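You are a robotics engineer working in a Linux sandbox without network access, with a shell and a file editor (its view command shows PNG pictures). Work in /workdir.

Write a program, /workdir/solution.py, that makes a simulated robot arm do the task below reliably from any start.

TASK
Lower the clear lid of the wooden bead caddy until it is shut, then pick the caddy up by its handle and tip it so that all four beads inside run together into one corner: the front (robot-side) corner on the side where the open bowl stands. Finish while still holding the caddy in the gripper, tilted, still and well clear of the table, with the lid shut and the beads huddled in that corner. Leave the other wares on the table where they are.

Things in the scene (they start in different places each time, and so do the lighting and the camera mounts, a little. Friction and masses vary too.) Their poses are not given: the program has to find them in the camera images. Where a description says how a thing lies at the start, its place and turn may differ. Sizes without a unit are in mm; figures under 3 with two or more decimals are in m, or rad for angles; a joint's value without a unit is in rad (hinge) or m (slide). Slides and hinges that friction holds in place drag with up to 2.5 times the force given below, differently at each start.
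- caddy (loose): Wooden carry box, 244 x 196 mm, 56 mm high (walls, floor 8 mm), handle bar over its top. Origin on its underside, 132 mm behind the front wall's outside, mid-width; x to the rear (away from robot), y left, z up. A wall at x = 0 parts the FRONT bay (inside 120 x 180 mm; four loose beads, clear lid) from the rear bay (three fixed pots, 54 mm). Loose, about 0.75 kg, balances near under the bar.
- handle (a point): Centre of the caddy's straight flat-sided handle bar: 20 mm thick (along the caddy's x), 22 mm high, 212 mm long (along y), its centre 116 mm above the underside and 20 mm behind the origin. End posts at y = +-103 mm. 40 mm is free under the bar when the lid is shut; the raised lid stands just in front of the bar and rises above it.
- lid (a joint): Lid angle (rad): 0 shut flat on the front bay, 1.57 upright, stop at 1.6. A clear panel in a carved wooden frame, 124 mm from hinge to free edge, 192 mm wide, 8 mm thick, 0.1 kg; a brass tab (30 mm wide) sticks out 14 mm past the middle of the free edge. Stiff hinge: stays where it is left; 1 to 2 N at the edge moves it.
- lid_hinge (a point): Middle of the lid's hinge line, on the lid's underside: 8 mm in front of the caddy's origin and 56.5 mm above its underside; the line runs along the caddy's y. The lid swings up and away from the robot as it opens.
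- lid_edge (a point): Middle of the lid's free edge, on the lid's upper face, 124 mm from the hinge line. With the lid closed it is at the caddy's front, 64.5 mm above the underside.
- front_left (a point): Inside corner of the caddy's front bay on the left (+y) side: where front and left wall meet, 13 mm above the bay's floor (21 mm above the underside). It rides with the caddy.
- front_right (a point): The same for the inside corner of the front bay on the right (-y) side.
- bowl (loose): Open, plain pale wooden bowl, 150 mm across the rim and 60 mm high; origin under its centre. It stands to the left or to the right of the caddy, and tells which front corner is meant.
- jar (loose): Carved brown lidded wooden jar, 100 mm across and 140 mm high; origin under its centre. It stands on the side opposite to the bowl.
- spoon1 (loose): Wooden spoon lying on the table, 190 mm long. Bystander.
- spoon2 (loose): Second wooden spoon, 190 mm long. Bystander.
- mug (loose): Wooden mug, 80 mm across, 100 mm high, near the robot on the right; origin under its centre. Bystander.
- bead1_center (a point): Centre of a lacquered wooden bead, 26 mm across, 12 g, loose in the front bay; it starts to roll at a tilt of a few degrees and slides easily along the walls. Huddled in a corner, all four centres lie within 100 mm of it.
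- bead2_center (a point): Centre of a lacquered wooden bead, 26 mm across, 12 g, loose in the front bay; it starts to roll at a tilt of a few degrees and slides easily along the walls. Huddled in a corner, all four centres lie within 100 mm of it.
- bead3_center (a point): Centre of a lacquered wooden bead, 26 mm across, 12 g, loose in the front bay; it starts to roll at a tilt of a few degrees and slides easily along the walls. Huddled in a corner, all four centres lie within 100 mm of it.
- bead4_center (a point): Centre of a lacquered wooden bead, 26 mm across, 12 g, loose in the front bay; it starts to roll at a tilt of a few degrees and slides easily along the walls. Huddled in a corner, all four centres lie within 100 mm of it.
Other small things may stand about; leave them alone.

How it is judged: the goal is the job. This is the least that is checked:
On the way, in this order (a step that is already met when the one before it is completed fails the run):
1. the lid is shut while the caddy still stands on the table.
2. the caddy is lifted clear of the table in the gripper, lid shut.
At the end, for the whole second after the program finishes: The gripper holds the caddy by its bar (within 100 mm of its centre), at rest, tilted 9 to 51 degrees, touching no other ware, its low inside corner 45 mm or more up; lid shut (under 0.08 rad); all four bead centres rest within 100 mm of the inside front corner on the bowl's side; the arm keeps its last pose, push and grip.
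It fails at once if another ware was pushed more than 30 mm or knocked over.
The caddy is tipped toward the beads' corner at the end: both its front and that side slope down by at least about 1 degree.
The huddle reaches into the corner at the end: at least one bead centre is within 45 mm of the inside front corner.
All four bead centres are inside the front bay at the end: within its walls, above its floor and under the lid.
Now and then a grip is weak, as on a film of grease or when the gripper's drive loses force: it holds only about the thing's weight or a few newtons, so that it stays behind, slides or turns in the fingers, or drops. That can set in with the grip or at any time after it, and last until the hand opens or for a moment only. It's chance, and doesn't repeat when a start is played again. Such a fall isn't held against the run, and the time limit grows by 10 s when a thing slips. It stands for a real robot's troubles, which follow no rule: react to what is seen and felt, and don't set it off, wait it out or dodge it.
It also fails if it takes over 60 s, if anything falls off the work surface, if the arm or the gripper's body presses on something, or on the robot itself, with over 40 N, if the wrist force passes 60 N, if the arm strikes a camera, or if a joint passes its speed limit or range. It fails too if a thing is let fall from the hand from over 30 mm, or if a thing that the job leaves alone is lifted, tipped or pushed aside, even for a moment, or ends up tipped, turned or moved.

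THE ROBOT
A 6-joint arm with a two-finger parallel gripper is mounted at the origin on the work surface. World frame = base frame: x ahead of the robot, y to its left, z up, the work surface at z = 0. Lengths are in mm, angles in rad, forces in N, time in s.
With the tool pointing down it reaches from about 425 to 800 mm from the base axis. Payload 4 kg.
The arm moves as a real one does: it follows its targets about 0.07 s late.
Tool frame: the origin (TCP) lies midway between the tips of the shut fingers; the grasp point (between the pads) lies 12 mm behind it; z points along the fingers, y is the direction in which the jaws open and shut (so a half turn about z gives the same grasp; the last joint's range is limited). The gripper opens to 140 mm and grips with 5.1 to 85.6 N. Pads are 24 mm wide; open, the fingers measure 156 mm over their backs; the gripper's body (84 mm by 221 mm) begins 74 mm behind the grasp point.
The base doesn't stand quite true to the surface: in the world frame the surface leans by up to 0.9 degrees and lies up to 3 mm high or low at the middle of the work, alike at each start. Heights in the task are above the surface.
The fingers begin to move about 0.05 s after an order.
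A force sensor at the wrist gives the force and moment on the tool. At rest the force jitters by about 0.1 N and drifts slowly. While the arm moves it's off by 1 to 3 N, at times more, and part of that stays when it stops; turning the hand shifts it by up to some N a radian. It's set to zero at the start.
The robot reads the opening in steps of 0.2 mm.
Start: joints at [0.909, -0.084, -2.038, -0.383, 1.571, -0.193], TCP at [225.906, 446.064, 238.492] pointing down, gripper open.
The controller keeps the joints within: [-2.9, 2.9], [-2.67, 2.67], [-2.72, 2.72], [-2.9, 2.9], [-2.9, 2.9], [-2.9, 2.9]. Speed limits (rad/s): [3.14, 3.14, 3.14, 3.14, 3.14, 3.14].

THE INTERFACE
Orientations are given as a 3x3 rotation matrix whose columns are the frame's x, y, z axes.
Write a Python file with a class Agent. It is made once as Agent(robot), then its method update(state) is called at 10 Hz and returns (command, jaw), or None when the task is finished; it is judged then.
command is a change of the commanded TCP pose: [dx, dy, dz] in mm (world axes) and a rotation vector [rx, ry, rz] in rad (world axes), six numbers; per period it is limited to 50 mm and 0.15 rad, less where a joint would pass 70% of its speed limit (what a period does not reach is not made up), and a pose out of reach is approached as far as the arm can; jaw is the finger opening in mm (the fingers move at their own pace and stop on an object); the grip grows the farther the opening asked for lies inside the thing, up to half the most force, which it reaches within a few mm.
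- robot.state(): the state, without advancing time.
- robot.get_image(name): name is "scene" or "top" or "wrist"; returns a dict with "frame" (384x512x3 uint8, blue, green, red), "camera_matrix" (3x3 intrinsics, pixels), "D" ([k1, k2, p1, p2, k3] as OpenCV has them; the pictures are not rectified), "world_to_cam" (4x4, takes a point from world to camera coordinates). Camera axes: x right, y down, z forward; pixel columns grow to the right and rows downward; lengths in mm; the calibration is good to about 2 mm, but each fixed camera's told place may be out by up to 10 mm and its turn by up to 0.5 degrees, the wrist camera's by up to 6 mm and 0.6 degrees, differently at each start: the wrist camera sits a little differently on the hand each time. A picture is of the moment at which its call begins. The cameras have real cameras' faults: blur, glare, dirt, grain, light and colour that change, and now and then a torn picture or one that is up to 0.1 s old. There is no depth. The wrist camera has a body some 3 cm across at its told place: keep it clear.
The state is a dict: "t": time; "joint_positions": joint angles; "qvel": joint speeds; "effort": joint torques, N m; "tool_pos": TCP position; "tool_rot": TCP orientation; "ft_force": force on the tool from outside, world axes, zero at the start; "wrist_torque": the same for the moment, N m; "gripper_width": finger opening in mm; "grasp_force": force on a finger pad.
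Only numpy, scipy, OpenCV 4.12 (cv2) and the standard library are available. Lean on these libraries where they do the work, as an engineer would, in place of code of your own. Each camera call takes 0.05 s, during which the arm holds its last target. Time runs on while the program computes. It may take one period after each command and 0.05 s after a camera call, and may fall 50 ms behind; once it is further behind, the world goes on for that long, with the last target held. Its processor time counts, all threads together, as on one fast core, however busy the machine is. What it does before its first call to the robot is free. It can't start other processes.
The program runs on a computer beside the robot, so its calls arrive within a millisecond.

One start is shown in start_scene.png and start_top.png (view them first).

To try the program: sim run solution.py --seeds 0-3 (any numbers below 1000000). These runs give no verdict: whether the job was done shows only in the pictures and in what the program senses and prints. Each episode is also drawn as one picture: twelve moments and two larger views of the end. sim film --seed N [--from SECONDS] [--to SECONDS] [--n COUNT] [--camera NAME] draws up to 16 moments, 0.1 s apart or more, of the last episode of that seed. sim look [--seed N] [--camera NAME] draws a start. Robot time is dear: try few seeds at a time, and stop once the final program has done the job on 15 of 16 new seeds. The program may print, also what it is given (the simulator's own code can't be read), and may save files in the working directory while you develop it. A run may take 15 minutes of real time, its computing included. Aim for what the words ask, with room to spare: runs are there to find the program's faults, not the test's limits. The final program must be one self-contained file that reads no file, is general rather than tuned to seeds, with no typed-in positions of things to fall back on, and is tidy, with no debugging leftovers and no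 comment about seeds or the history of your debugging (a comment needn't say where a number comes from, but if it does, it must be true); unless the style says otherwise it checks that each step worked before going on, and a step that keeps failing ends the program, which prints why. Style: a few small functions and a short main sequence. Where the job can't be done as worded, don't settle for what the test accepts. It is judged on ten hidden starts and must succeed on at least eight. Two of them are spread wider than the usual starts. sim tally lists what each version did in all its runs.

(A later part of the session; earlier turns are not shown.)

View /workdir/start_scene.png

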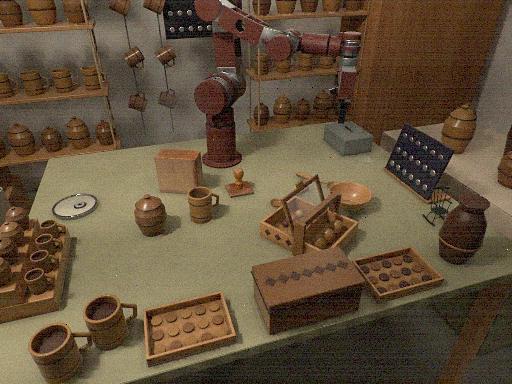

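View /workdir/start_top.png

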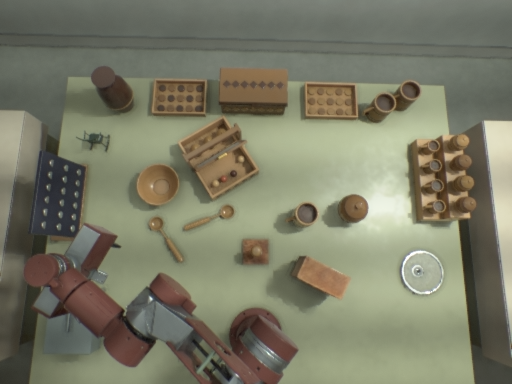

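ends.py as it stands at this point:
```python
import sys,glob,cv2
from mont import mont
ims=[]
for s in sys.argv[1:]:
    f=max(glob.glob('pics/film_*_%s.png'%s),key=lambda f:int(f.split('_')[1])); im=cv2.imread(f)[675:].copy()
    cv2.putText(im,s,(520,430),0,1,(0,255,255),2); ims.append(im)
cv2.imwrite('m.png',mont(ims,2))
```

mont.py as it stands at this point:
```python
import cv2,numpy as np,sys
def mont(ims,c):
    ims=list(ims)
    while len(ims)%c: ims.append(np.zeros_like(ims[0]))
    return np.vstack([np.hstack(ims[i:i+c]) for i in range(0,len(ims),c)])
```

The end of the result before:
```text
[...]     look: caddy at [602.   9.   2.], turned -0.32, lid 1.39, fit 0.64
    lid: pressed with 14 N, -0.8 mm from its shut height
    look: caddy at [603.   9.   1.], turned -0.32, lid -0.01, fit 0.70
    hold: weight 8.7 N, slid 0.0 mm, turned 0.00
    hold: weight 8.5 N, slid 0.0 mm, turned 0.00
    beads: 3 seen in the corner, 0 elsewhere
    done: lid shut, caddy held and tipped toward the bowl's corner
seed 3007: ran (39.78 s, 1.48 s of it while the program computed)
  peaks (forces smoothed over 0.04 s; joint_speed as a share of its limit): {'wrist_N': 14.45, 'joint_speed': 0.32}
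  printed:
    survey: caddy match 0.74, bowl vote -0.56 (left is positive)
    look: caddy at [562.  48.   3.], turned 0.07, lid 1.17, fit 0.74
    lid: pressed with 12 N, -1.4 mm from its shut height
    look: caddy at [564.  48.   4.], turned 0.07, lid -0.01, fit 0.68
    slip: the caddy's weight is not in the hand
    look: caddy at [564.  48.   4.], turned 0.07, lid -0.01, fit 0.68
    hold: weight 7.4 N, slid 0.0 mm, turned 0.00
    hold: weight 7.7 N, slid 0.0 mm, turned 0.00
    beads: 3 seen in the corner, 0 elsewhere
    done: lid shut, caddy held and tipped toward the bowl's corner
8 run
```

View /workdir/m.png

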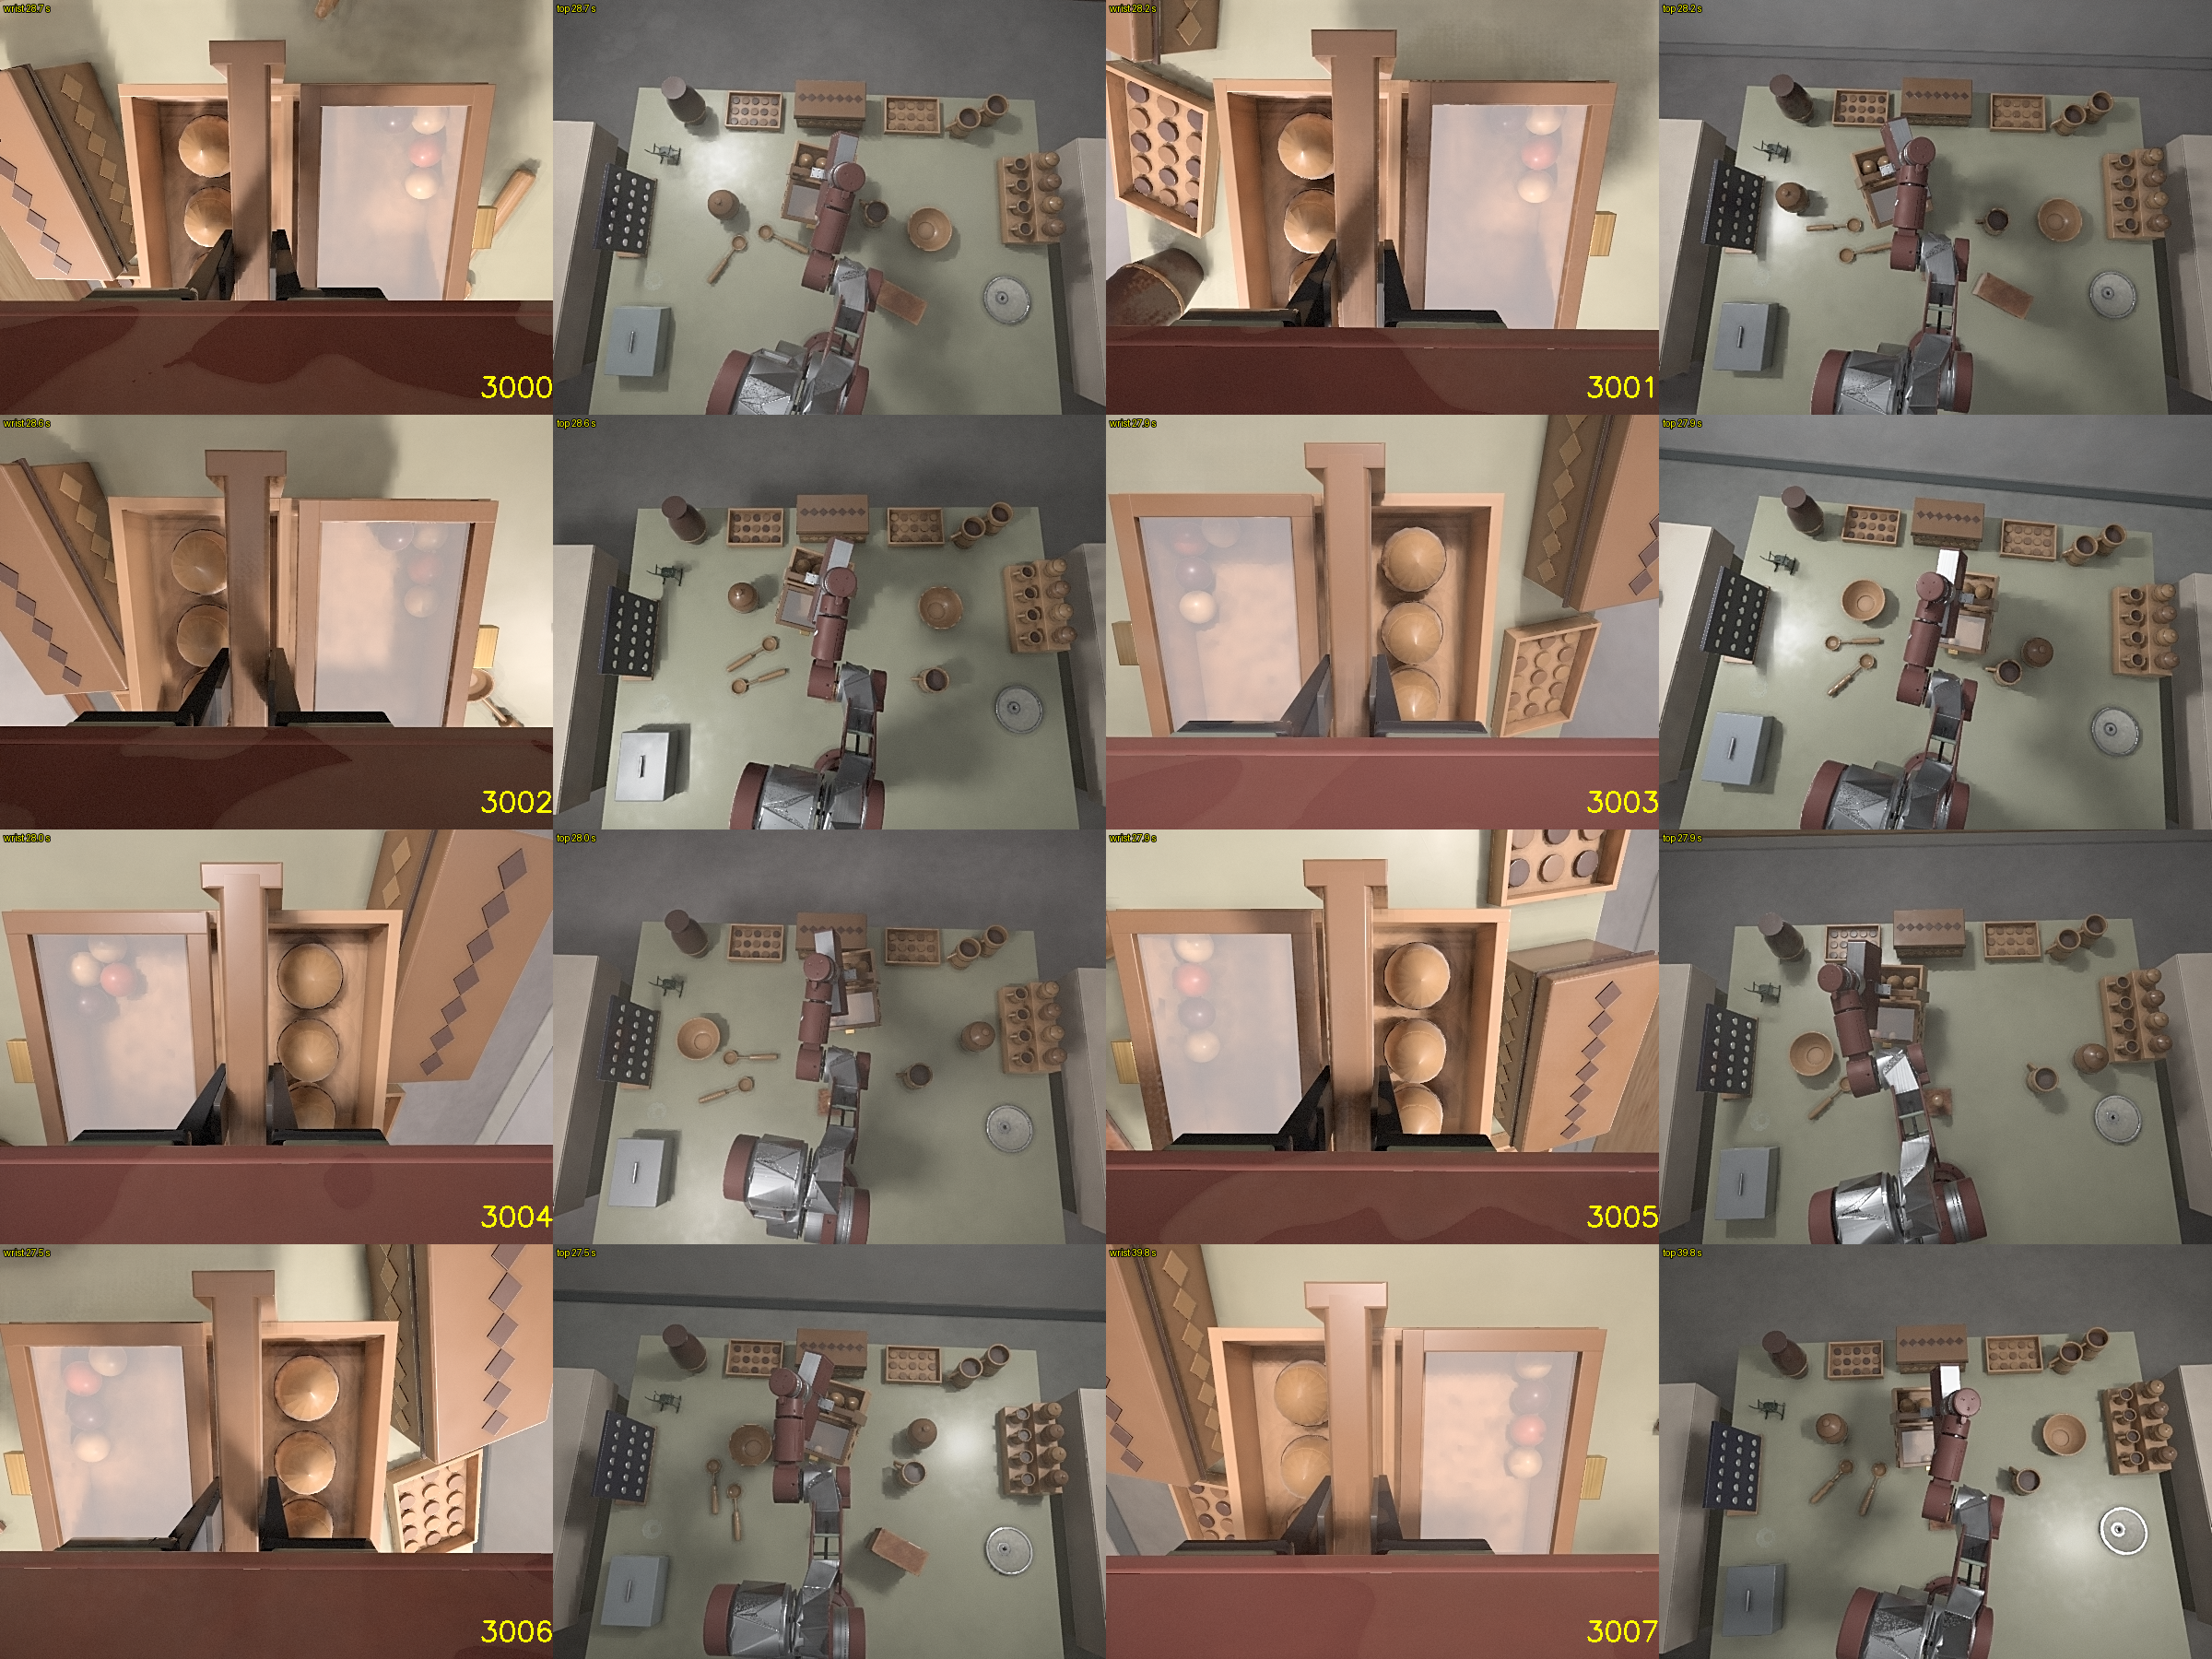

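```bash
cd /workdir; p=$(sim film --seed 3000 --from 23.2 --to 28.6 --n 12 --camera wrist | cut -d' ' -f2); cp $p m2.png; sim run solution.py --seeds 3008-3015 | grep -v drawn; python3 ends.py $(seq 3008 3015)
```

View /workdir/m2.png

View /workdir/m.png

```text
seed 3008: ran (28.85 s, 1.2 s of it while the program computed)
  peaks (forces smoothed over 0.04 s; joint_speed as a share of its limit): {'wrist_N': 14.97, 'joint_speed': 0.33}
  printed:
    survey: caddy match 0.80, bowl vote -0.88 (left is positive)
    look: caddy at [616.  35.   4.], turned -0.25, lid 1.39, fit 0.76
    lid: pressed with 14 N, -0.6 mm from its shut height
    look: caddy at [616.  34.   5.], turned -0.24, lid 0.01, fit 0.71
    hold: weight 7.9 N, slid 0.0 mm, turned 0.00
    hold: weight 7.8 N, slid 0.0 mm, turned 0.00
    beads: 3 seen in the corner, 0 elsewhere
    done: lid shut, caddy held and tipped toward the bowl's corner
seed 3009: ran (27.75 s, 1.1 s of it while the program computed)
  peaks (forces smoothed over 0.04 s; joint_speed as a share of its limit): {'wrist_N': 12.8, 'joint_speed': 0.34}
  printed:
    survey: caddy match 0.63, bowl vote +0.39 (left is positive)
    look: caddy at [653.   1.  -2.], turned 0.08, lid 1.19, fit 0.69
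    lid: pressed with 11 N, -0.2 mm from its shut height
    look: caddy at [655.   0.  -1.], turned 0.08, lid 0.00, fit 0.67
    hold: weight 7.9 N, slid 0.0 mm, turned 0.00
    hold: weight 7.9 N, slid 0.0 mm, turned 0.00
    beads: 1 seen in the corner, 0 elsewhere
    done: lid shut, caddy held and tipped toward the bowl's corner
seed 3010: ran (28.57 s, 0.92 s of it while the program computed)
  peaks (forces smoothed over 0.04 s; joint_speed as a share of its limit): {'wrist_N': 17.03, 'joint_speed': 0.3}
  printed:
    survey: caddy match 0.83, bowl vote -0.69 (left is positive)
    look: caddy at [ 574. -101.    2.], turned -0.10, lid 1.48, fit 0.63
    lid: pressed with 16 N, -1.6 mm from its shut height
    look: caddy at [ 575. -102.    3.], turned -0.10, lid 0.00, fit 0.58
    hold: weight 8.1 N, slid 0.0 mm, turned 0.00
    hold: weight 8.5 N, slid 0.0 mm, turned 0.00
    beads: 2 seen in the corner, 0 elsewhere
    done: lid shut, caddy held and tipped toward the bowl's corner
seed 3011: ran (28.0 s, 1.05 s of it while the program computed)
  peaks (forces smoothed over 0.04 s; joint_speed as a share of its limit): {'wrist_N': 17.24, 'joint_speed': 0.33}
  printed:
    survey: caddy match 0.82, bowl vote +0.38 (left is positive)
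    look: caddy at [ 544. -106.    1.], turned -0.24, lid 1.32, fit 0.64
    lid: pressed with 15 N, -2.0 mm from its shut height
    look: caddy at [ 546. -106.    4.], turned -0.23, lid -0.02, fit 0.62
    hold: weight 7.0 N, slid 0.0 mm, turned 0.00
    hold: weight 7.6 N, slid 0.0 mm, turned 0.00
    beads: 1 seen in the corner, 0 elsewhere
    done: lid shut, caddy held and tipped toward the bowl's corner
seed 3012: ran (32.07 s, 1.38 s of it while the program computed)
  peaks (forces smoothed over 0.04 s; joint_speed as a share of its limit): {'wrist_N': 14.15, 'joint_speed': 0.32}
  printed:
    survey: caddy match 0.80, bowl vote -0.65 (left is positive)
    look: caddy at [581.  29.   3.], turned -0.02, lid 1.30, fit 0.76
    lid: pressed with 14 N, -1.2 mm from its shut height
    look: caddy at [582.  29.   5.], turned -0.02, lid -0.03, fit 0.71
    hold: weight 7.5 N, slid 0.0 mm, turned 0.00
    hold: weight 7.8 N, slid 1.6 mm, turned 0.03
    beads: 2 seen in the corner, 1 elsewhere
    hold: weight 7.8 N, slid 2.2 mm, turned 0.03
    beads: 1 seen in the corner, 0 elsewhere
    done: lid shut, caddy held and tipped toward the bowl's corner
seed 3013: ran (28.47 s, 1.43 s of it while the program computed)
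  peaks (forces smoothed over 0.04 s; joint_speed as a share of its limit): {'wrist_N': 13.02, 'joint_speed': 0.32}
  printed:
    survey: caddy match 0.74, bowl vote +0.27 (left is positive)
    look: caddy at [ 595. -103.   -3.], turned -0.60, lid 1.40, fit 0.64
    lid: pressed with 12 N, -1.0 mm from its shut height
    look: caddy at [ 597. -105.   -5.], turned -0.59, lid 0.01, fit 0.69
    hold: weight 6.4 N, slid 0.0 mm, turned 0.00
    hold: weight 6.7 N, slid 0.0 mm, turned 0.00
    beads: 2 seen in the corner, 0 elsewhere
    done: lid shut, caddy held and tipped toward the bowl's corner
seed 3014: ran (28.67 s, 1.12 s of it while the program computed)
  peaks (forces smoothed over 0.04 s; joint_speed as a share of its limit): {'wrist_N': 15.58, 'joint_speed': 0.3}
  printed:
    survey: caddy match 0.76, bowl vote -0.62 (left is positive)
    look: caddy at [ 571. -173.    4.], turned -0.06, lid 1.26, fit 0.67
    lid: pressed with 14 N, -1.9 mm from its shut height
    look: caddy at [ 573. -174.    5.], turned -0.07, lid -0.01, fit 0.59
    hold: weight 6.1 N, slid 0.0 mm, turned 0.00
    hold: weight 6.3 N, slid 0.0 mm, turned 0.00
    beads: 2 seen in the corner, 0 elsewhere
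    done: lid shut, caddy held and tipped toward the bowl's corner
seed 3015: ran (28.26 s, 1.11 s of it while the program computed)
  peaks (forces smoothed over 0.04 s; joint_speed as a share of its limit): {'wrist_N': 13.86, 'joint_speed': 0.32}
  printed:
    survey: caddy match 0.80, bowl vote -0.63 (left is positive)
    look: caddy at [600.  35.   5.], turned 0.14, lid 1.14, fit 0.72
    lid: pressed with 13 N, -0.9 mm from its shut height
    look: caddy at [600.  35.   6.], turned 0.15, lid -0.04, fit 0.66
    hold: weight 7.1 N, slid 0.0 mm, turned 0.00
    hold: weight 7.3 N, slid 0.0 mm, turned 0.00
    beads: 3 seen in the corner, 0 elsewhere
    done: lid shut, caddy held and tipped toward the bowl's corner
8 run
```

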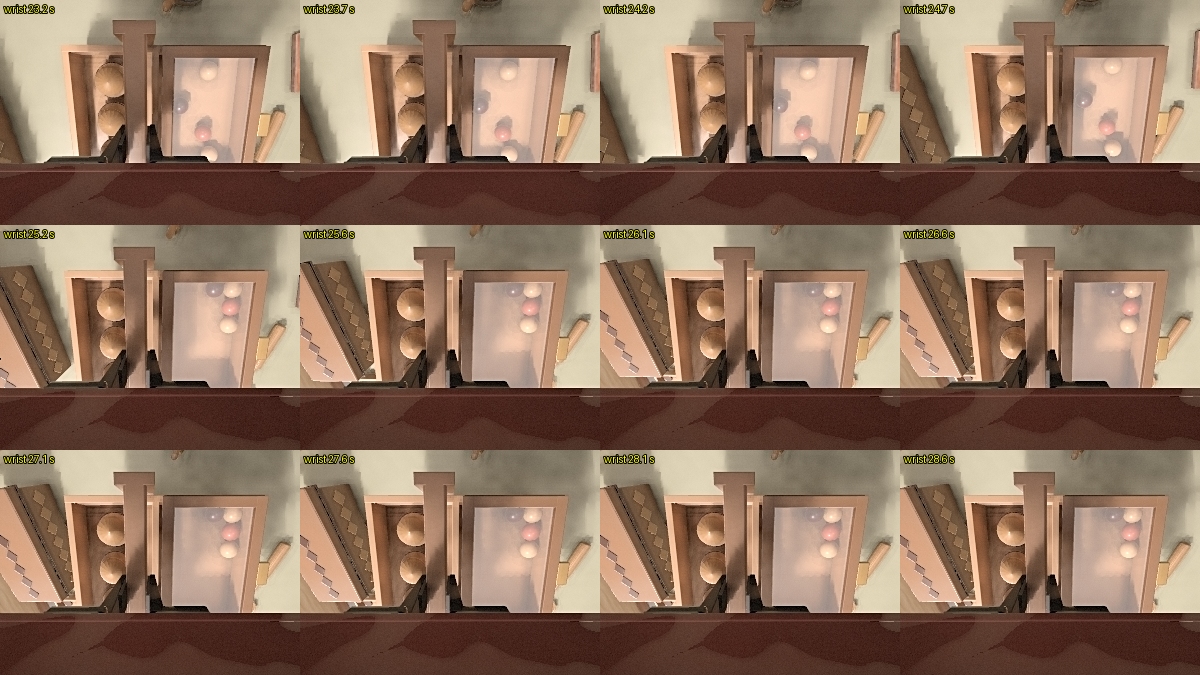

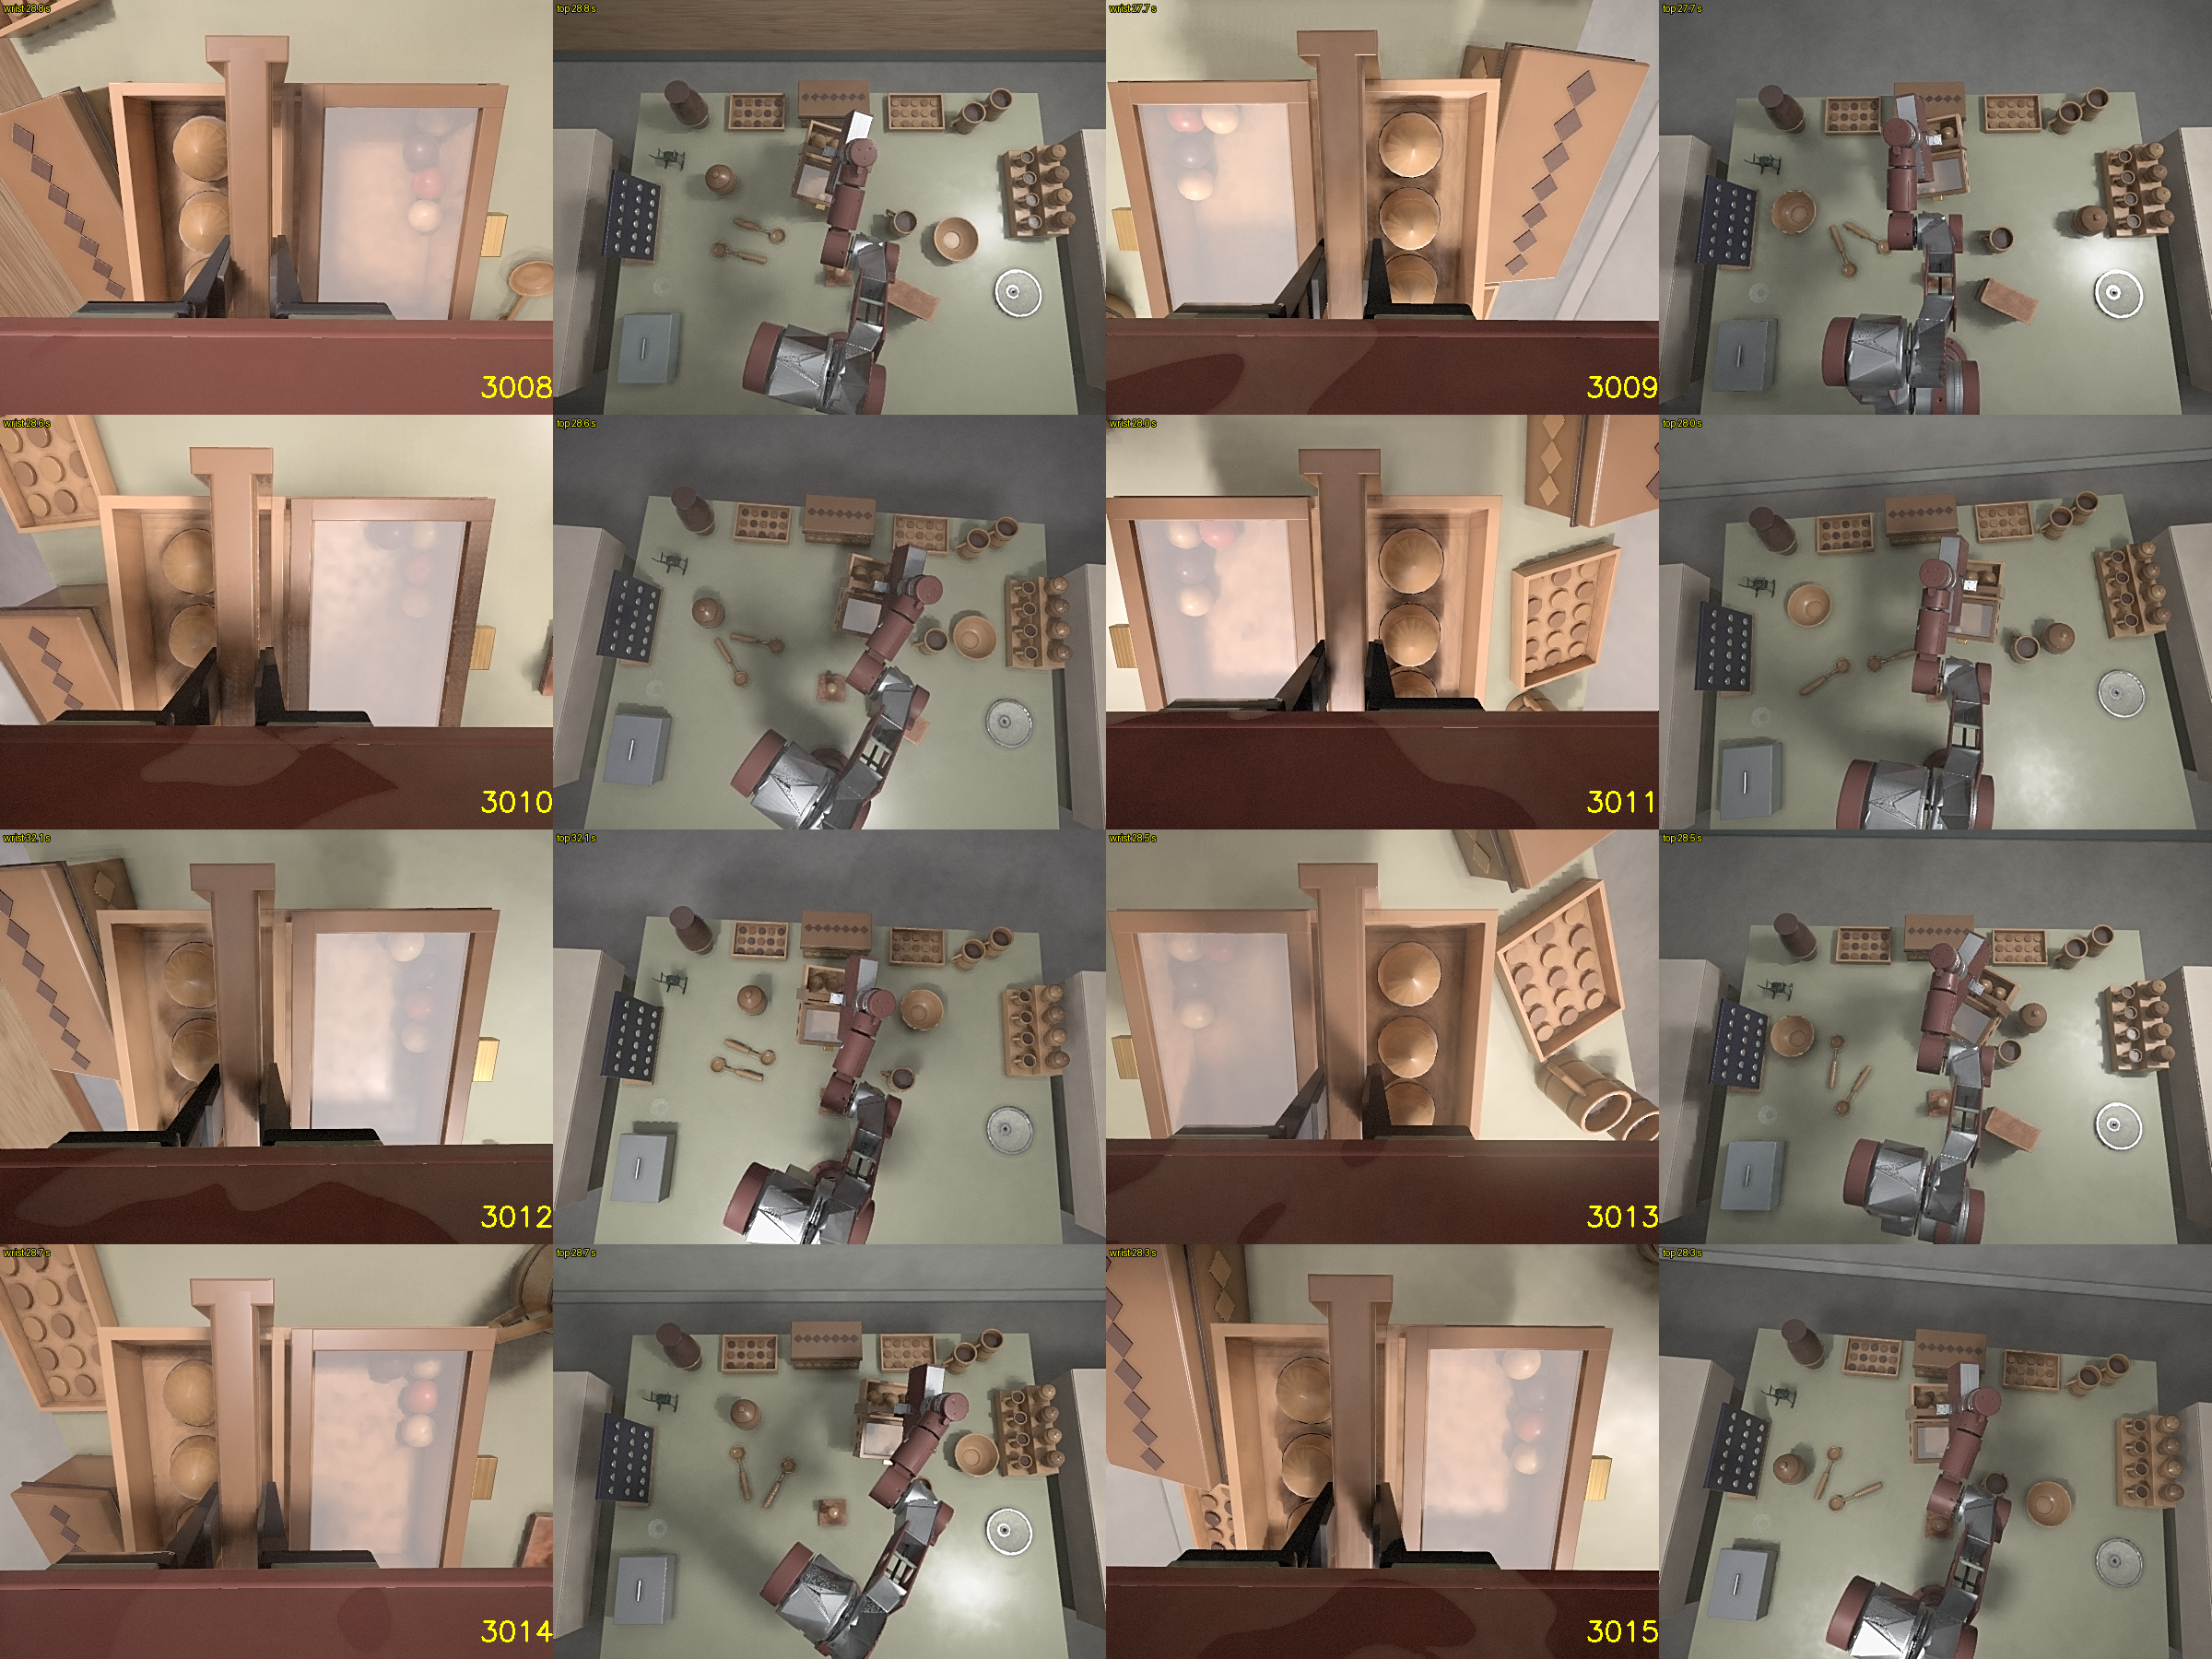

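```bash
cd /workdir; mkdir -p se; for s in $(seq 3000 3015); do p=$(sim film --seed $s --n 2 --camera top | cut -d' ' -f2); cp $p se/$s.png; done; python3 - <<'E'
import cv2,numpy as np
from mont import mont
ims=[]
for s in range(3000,3016):
    im=cv2.imread('se/%d.png'%s); h=im.shape[0]; w=h*4//3
    a,b=(cv2.cvtColor(x,cv2.COLOR_BGR2GRAY) for x in (im[:,:w],im[:,w:2*w]))
    o=cv2.resize(np.dstack([b,b,a])[int(h*.15):int(h*.8),int(w*.1):int(w*.9)],(560,340),interpolation=cv2.INTER_CUBIC); cv2.putText(o,str(s),(5,20),0,.7,(0,255,255),2); ims.append(o)
print(im.shape); cv2.imwrite('m.png',mont(ims,4))
E
sim tally | tail -40; awk 'length>100' solution.py; wc -l solution.py; grep -n -i -E "seed|open\(|pickle" solution.py
```

View /workdir/m.png

```text
(450, 1200, 3)
versions 1-3: 6 runs
version 4, dev.py: 2 runs, on seeds 2,4; peak wrist force 17 N, highest fall 4 mm, largest shift of a thing to be left alone 0 mm
version 5, dev.py: 4 runs, on seeds 9,11,40-41; peak wrist force 16 N, highest fall 4 mm, largest shift of a thing to be left alone 0 mm
version 6, dev.py: 4 runs, on seeds 9,16,40,44; peak wrist force 17 N, highest fall 4 mm, largest shift of a thing to be left alone 0 mm
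version 7, dev.py: 6 runs, on seeds 100-105; peak wrist force 17 N, highest fall 4 mm, largest shift of a thing to be left alone 0 mm
version 8, devA.py: 1 runs, on seeds 106; peak wrist force 16 N, highest fall 4 mm, largest shift of a thing to be left alone 0 mm
version 9, devB.py: 1 runs, on seeds 107; peak wrist force 14 N, highest fall 4 mm, largest shift of a thing to be left alone 0 mm
version 10, devC.py: 1 runs, on seeds 108; peak wrist force 15 N, highest fall 57 mm, largest shift of a thing to be left alone 0 mm
version 11, devA.py: 1 runs, on seeds 106; peak wrist force 16 N, highest fall 44 mm, largest shift of a thing to be left alone 0 mm
version 12, devA.py: 1 runs, on seeds 109; peak wrist force 17 N, highest fall 4 mm, largest shift of a thing to be left alone 0 mm
version 13, solution.py: 8 runs, on seeds 2000-2007; peak wrist force 16 N, highest fall 4 mm, largest shift of a thing to be left alone 0 mm
version 14, dev.py: 1 runs, on seeds 2006; peak wrist force 15 N, highest fall 4 mm, largest shift of a thing to be left alone 0 mm
version 15, solution.py as it stands: 16 runs, on seeds 3000-3015; peak wrist force 17 N, highest fall 4 mm, largest shift of a thing to be left alone 0 mm
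637 solution.py
```

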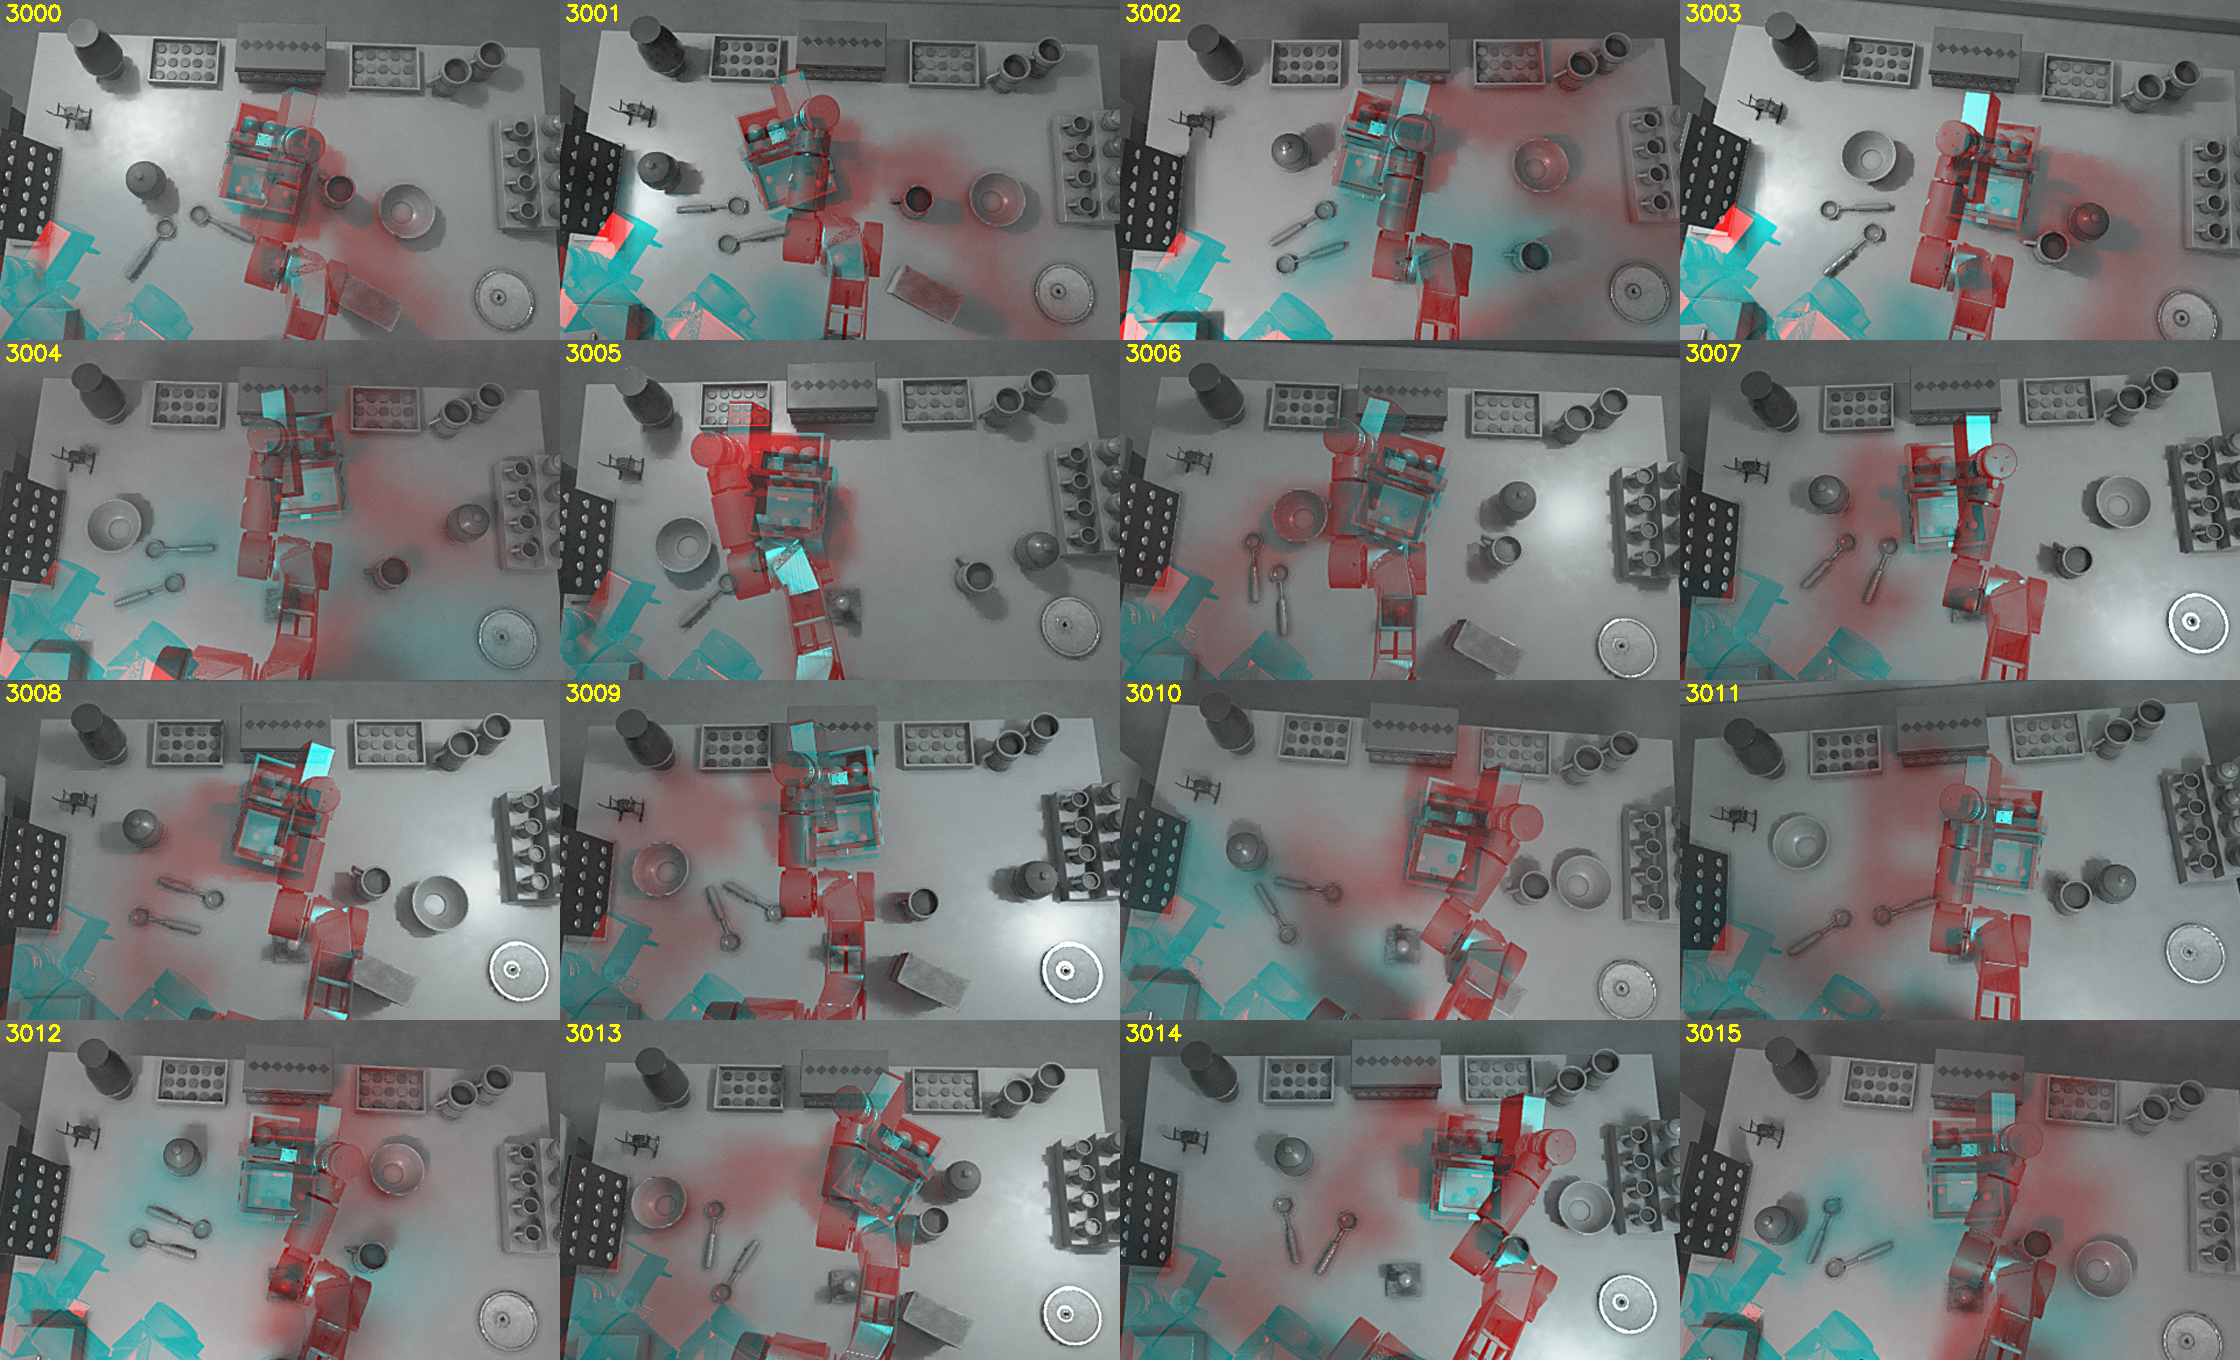

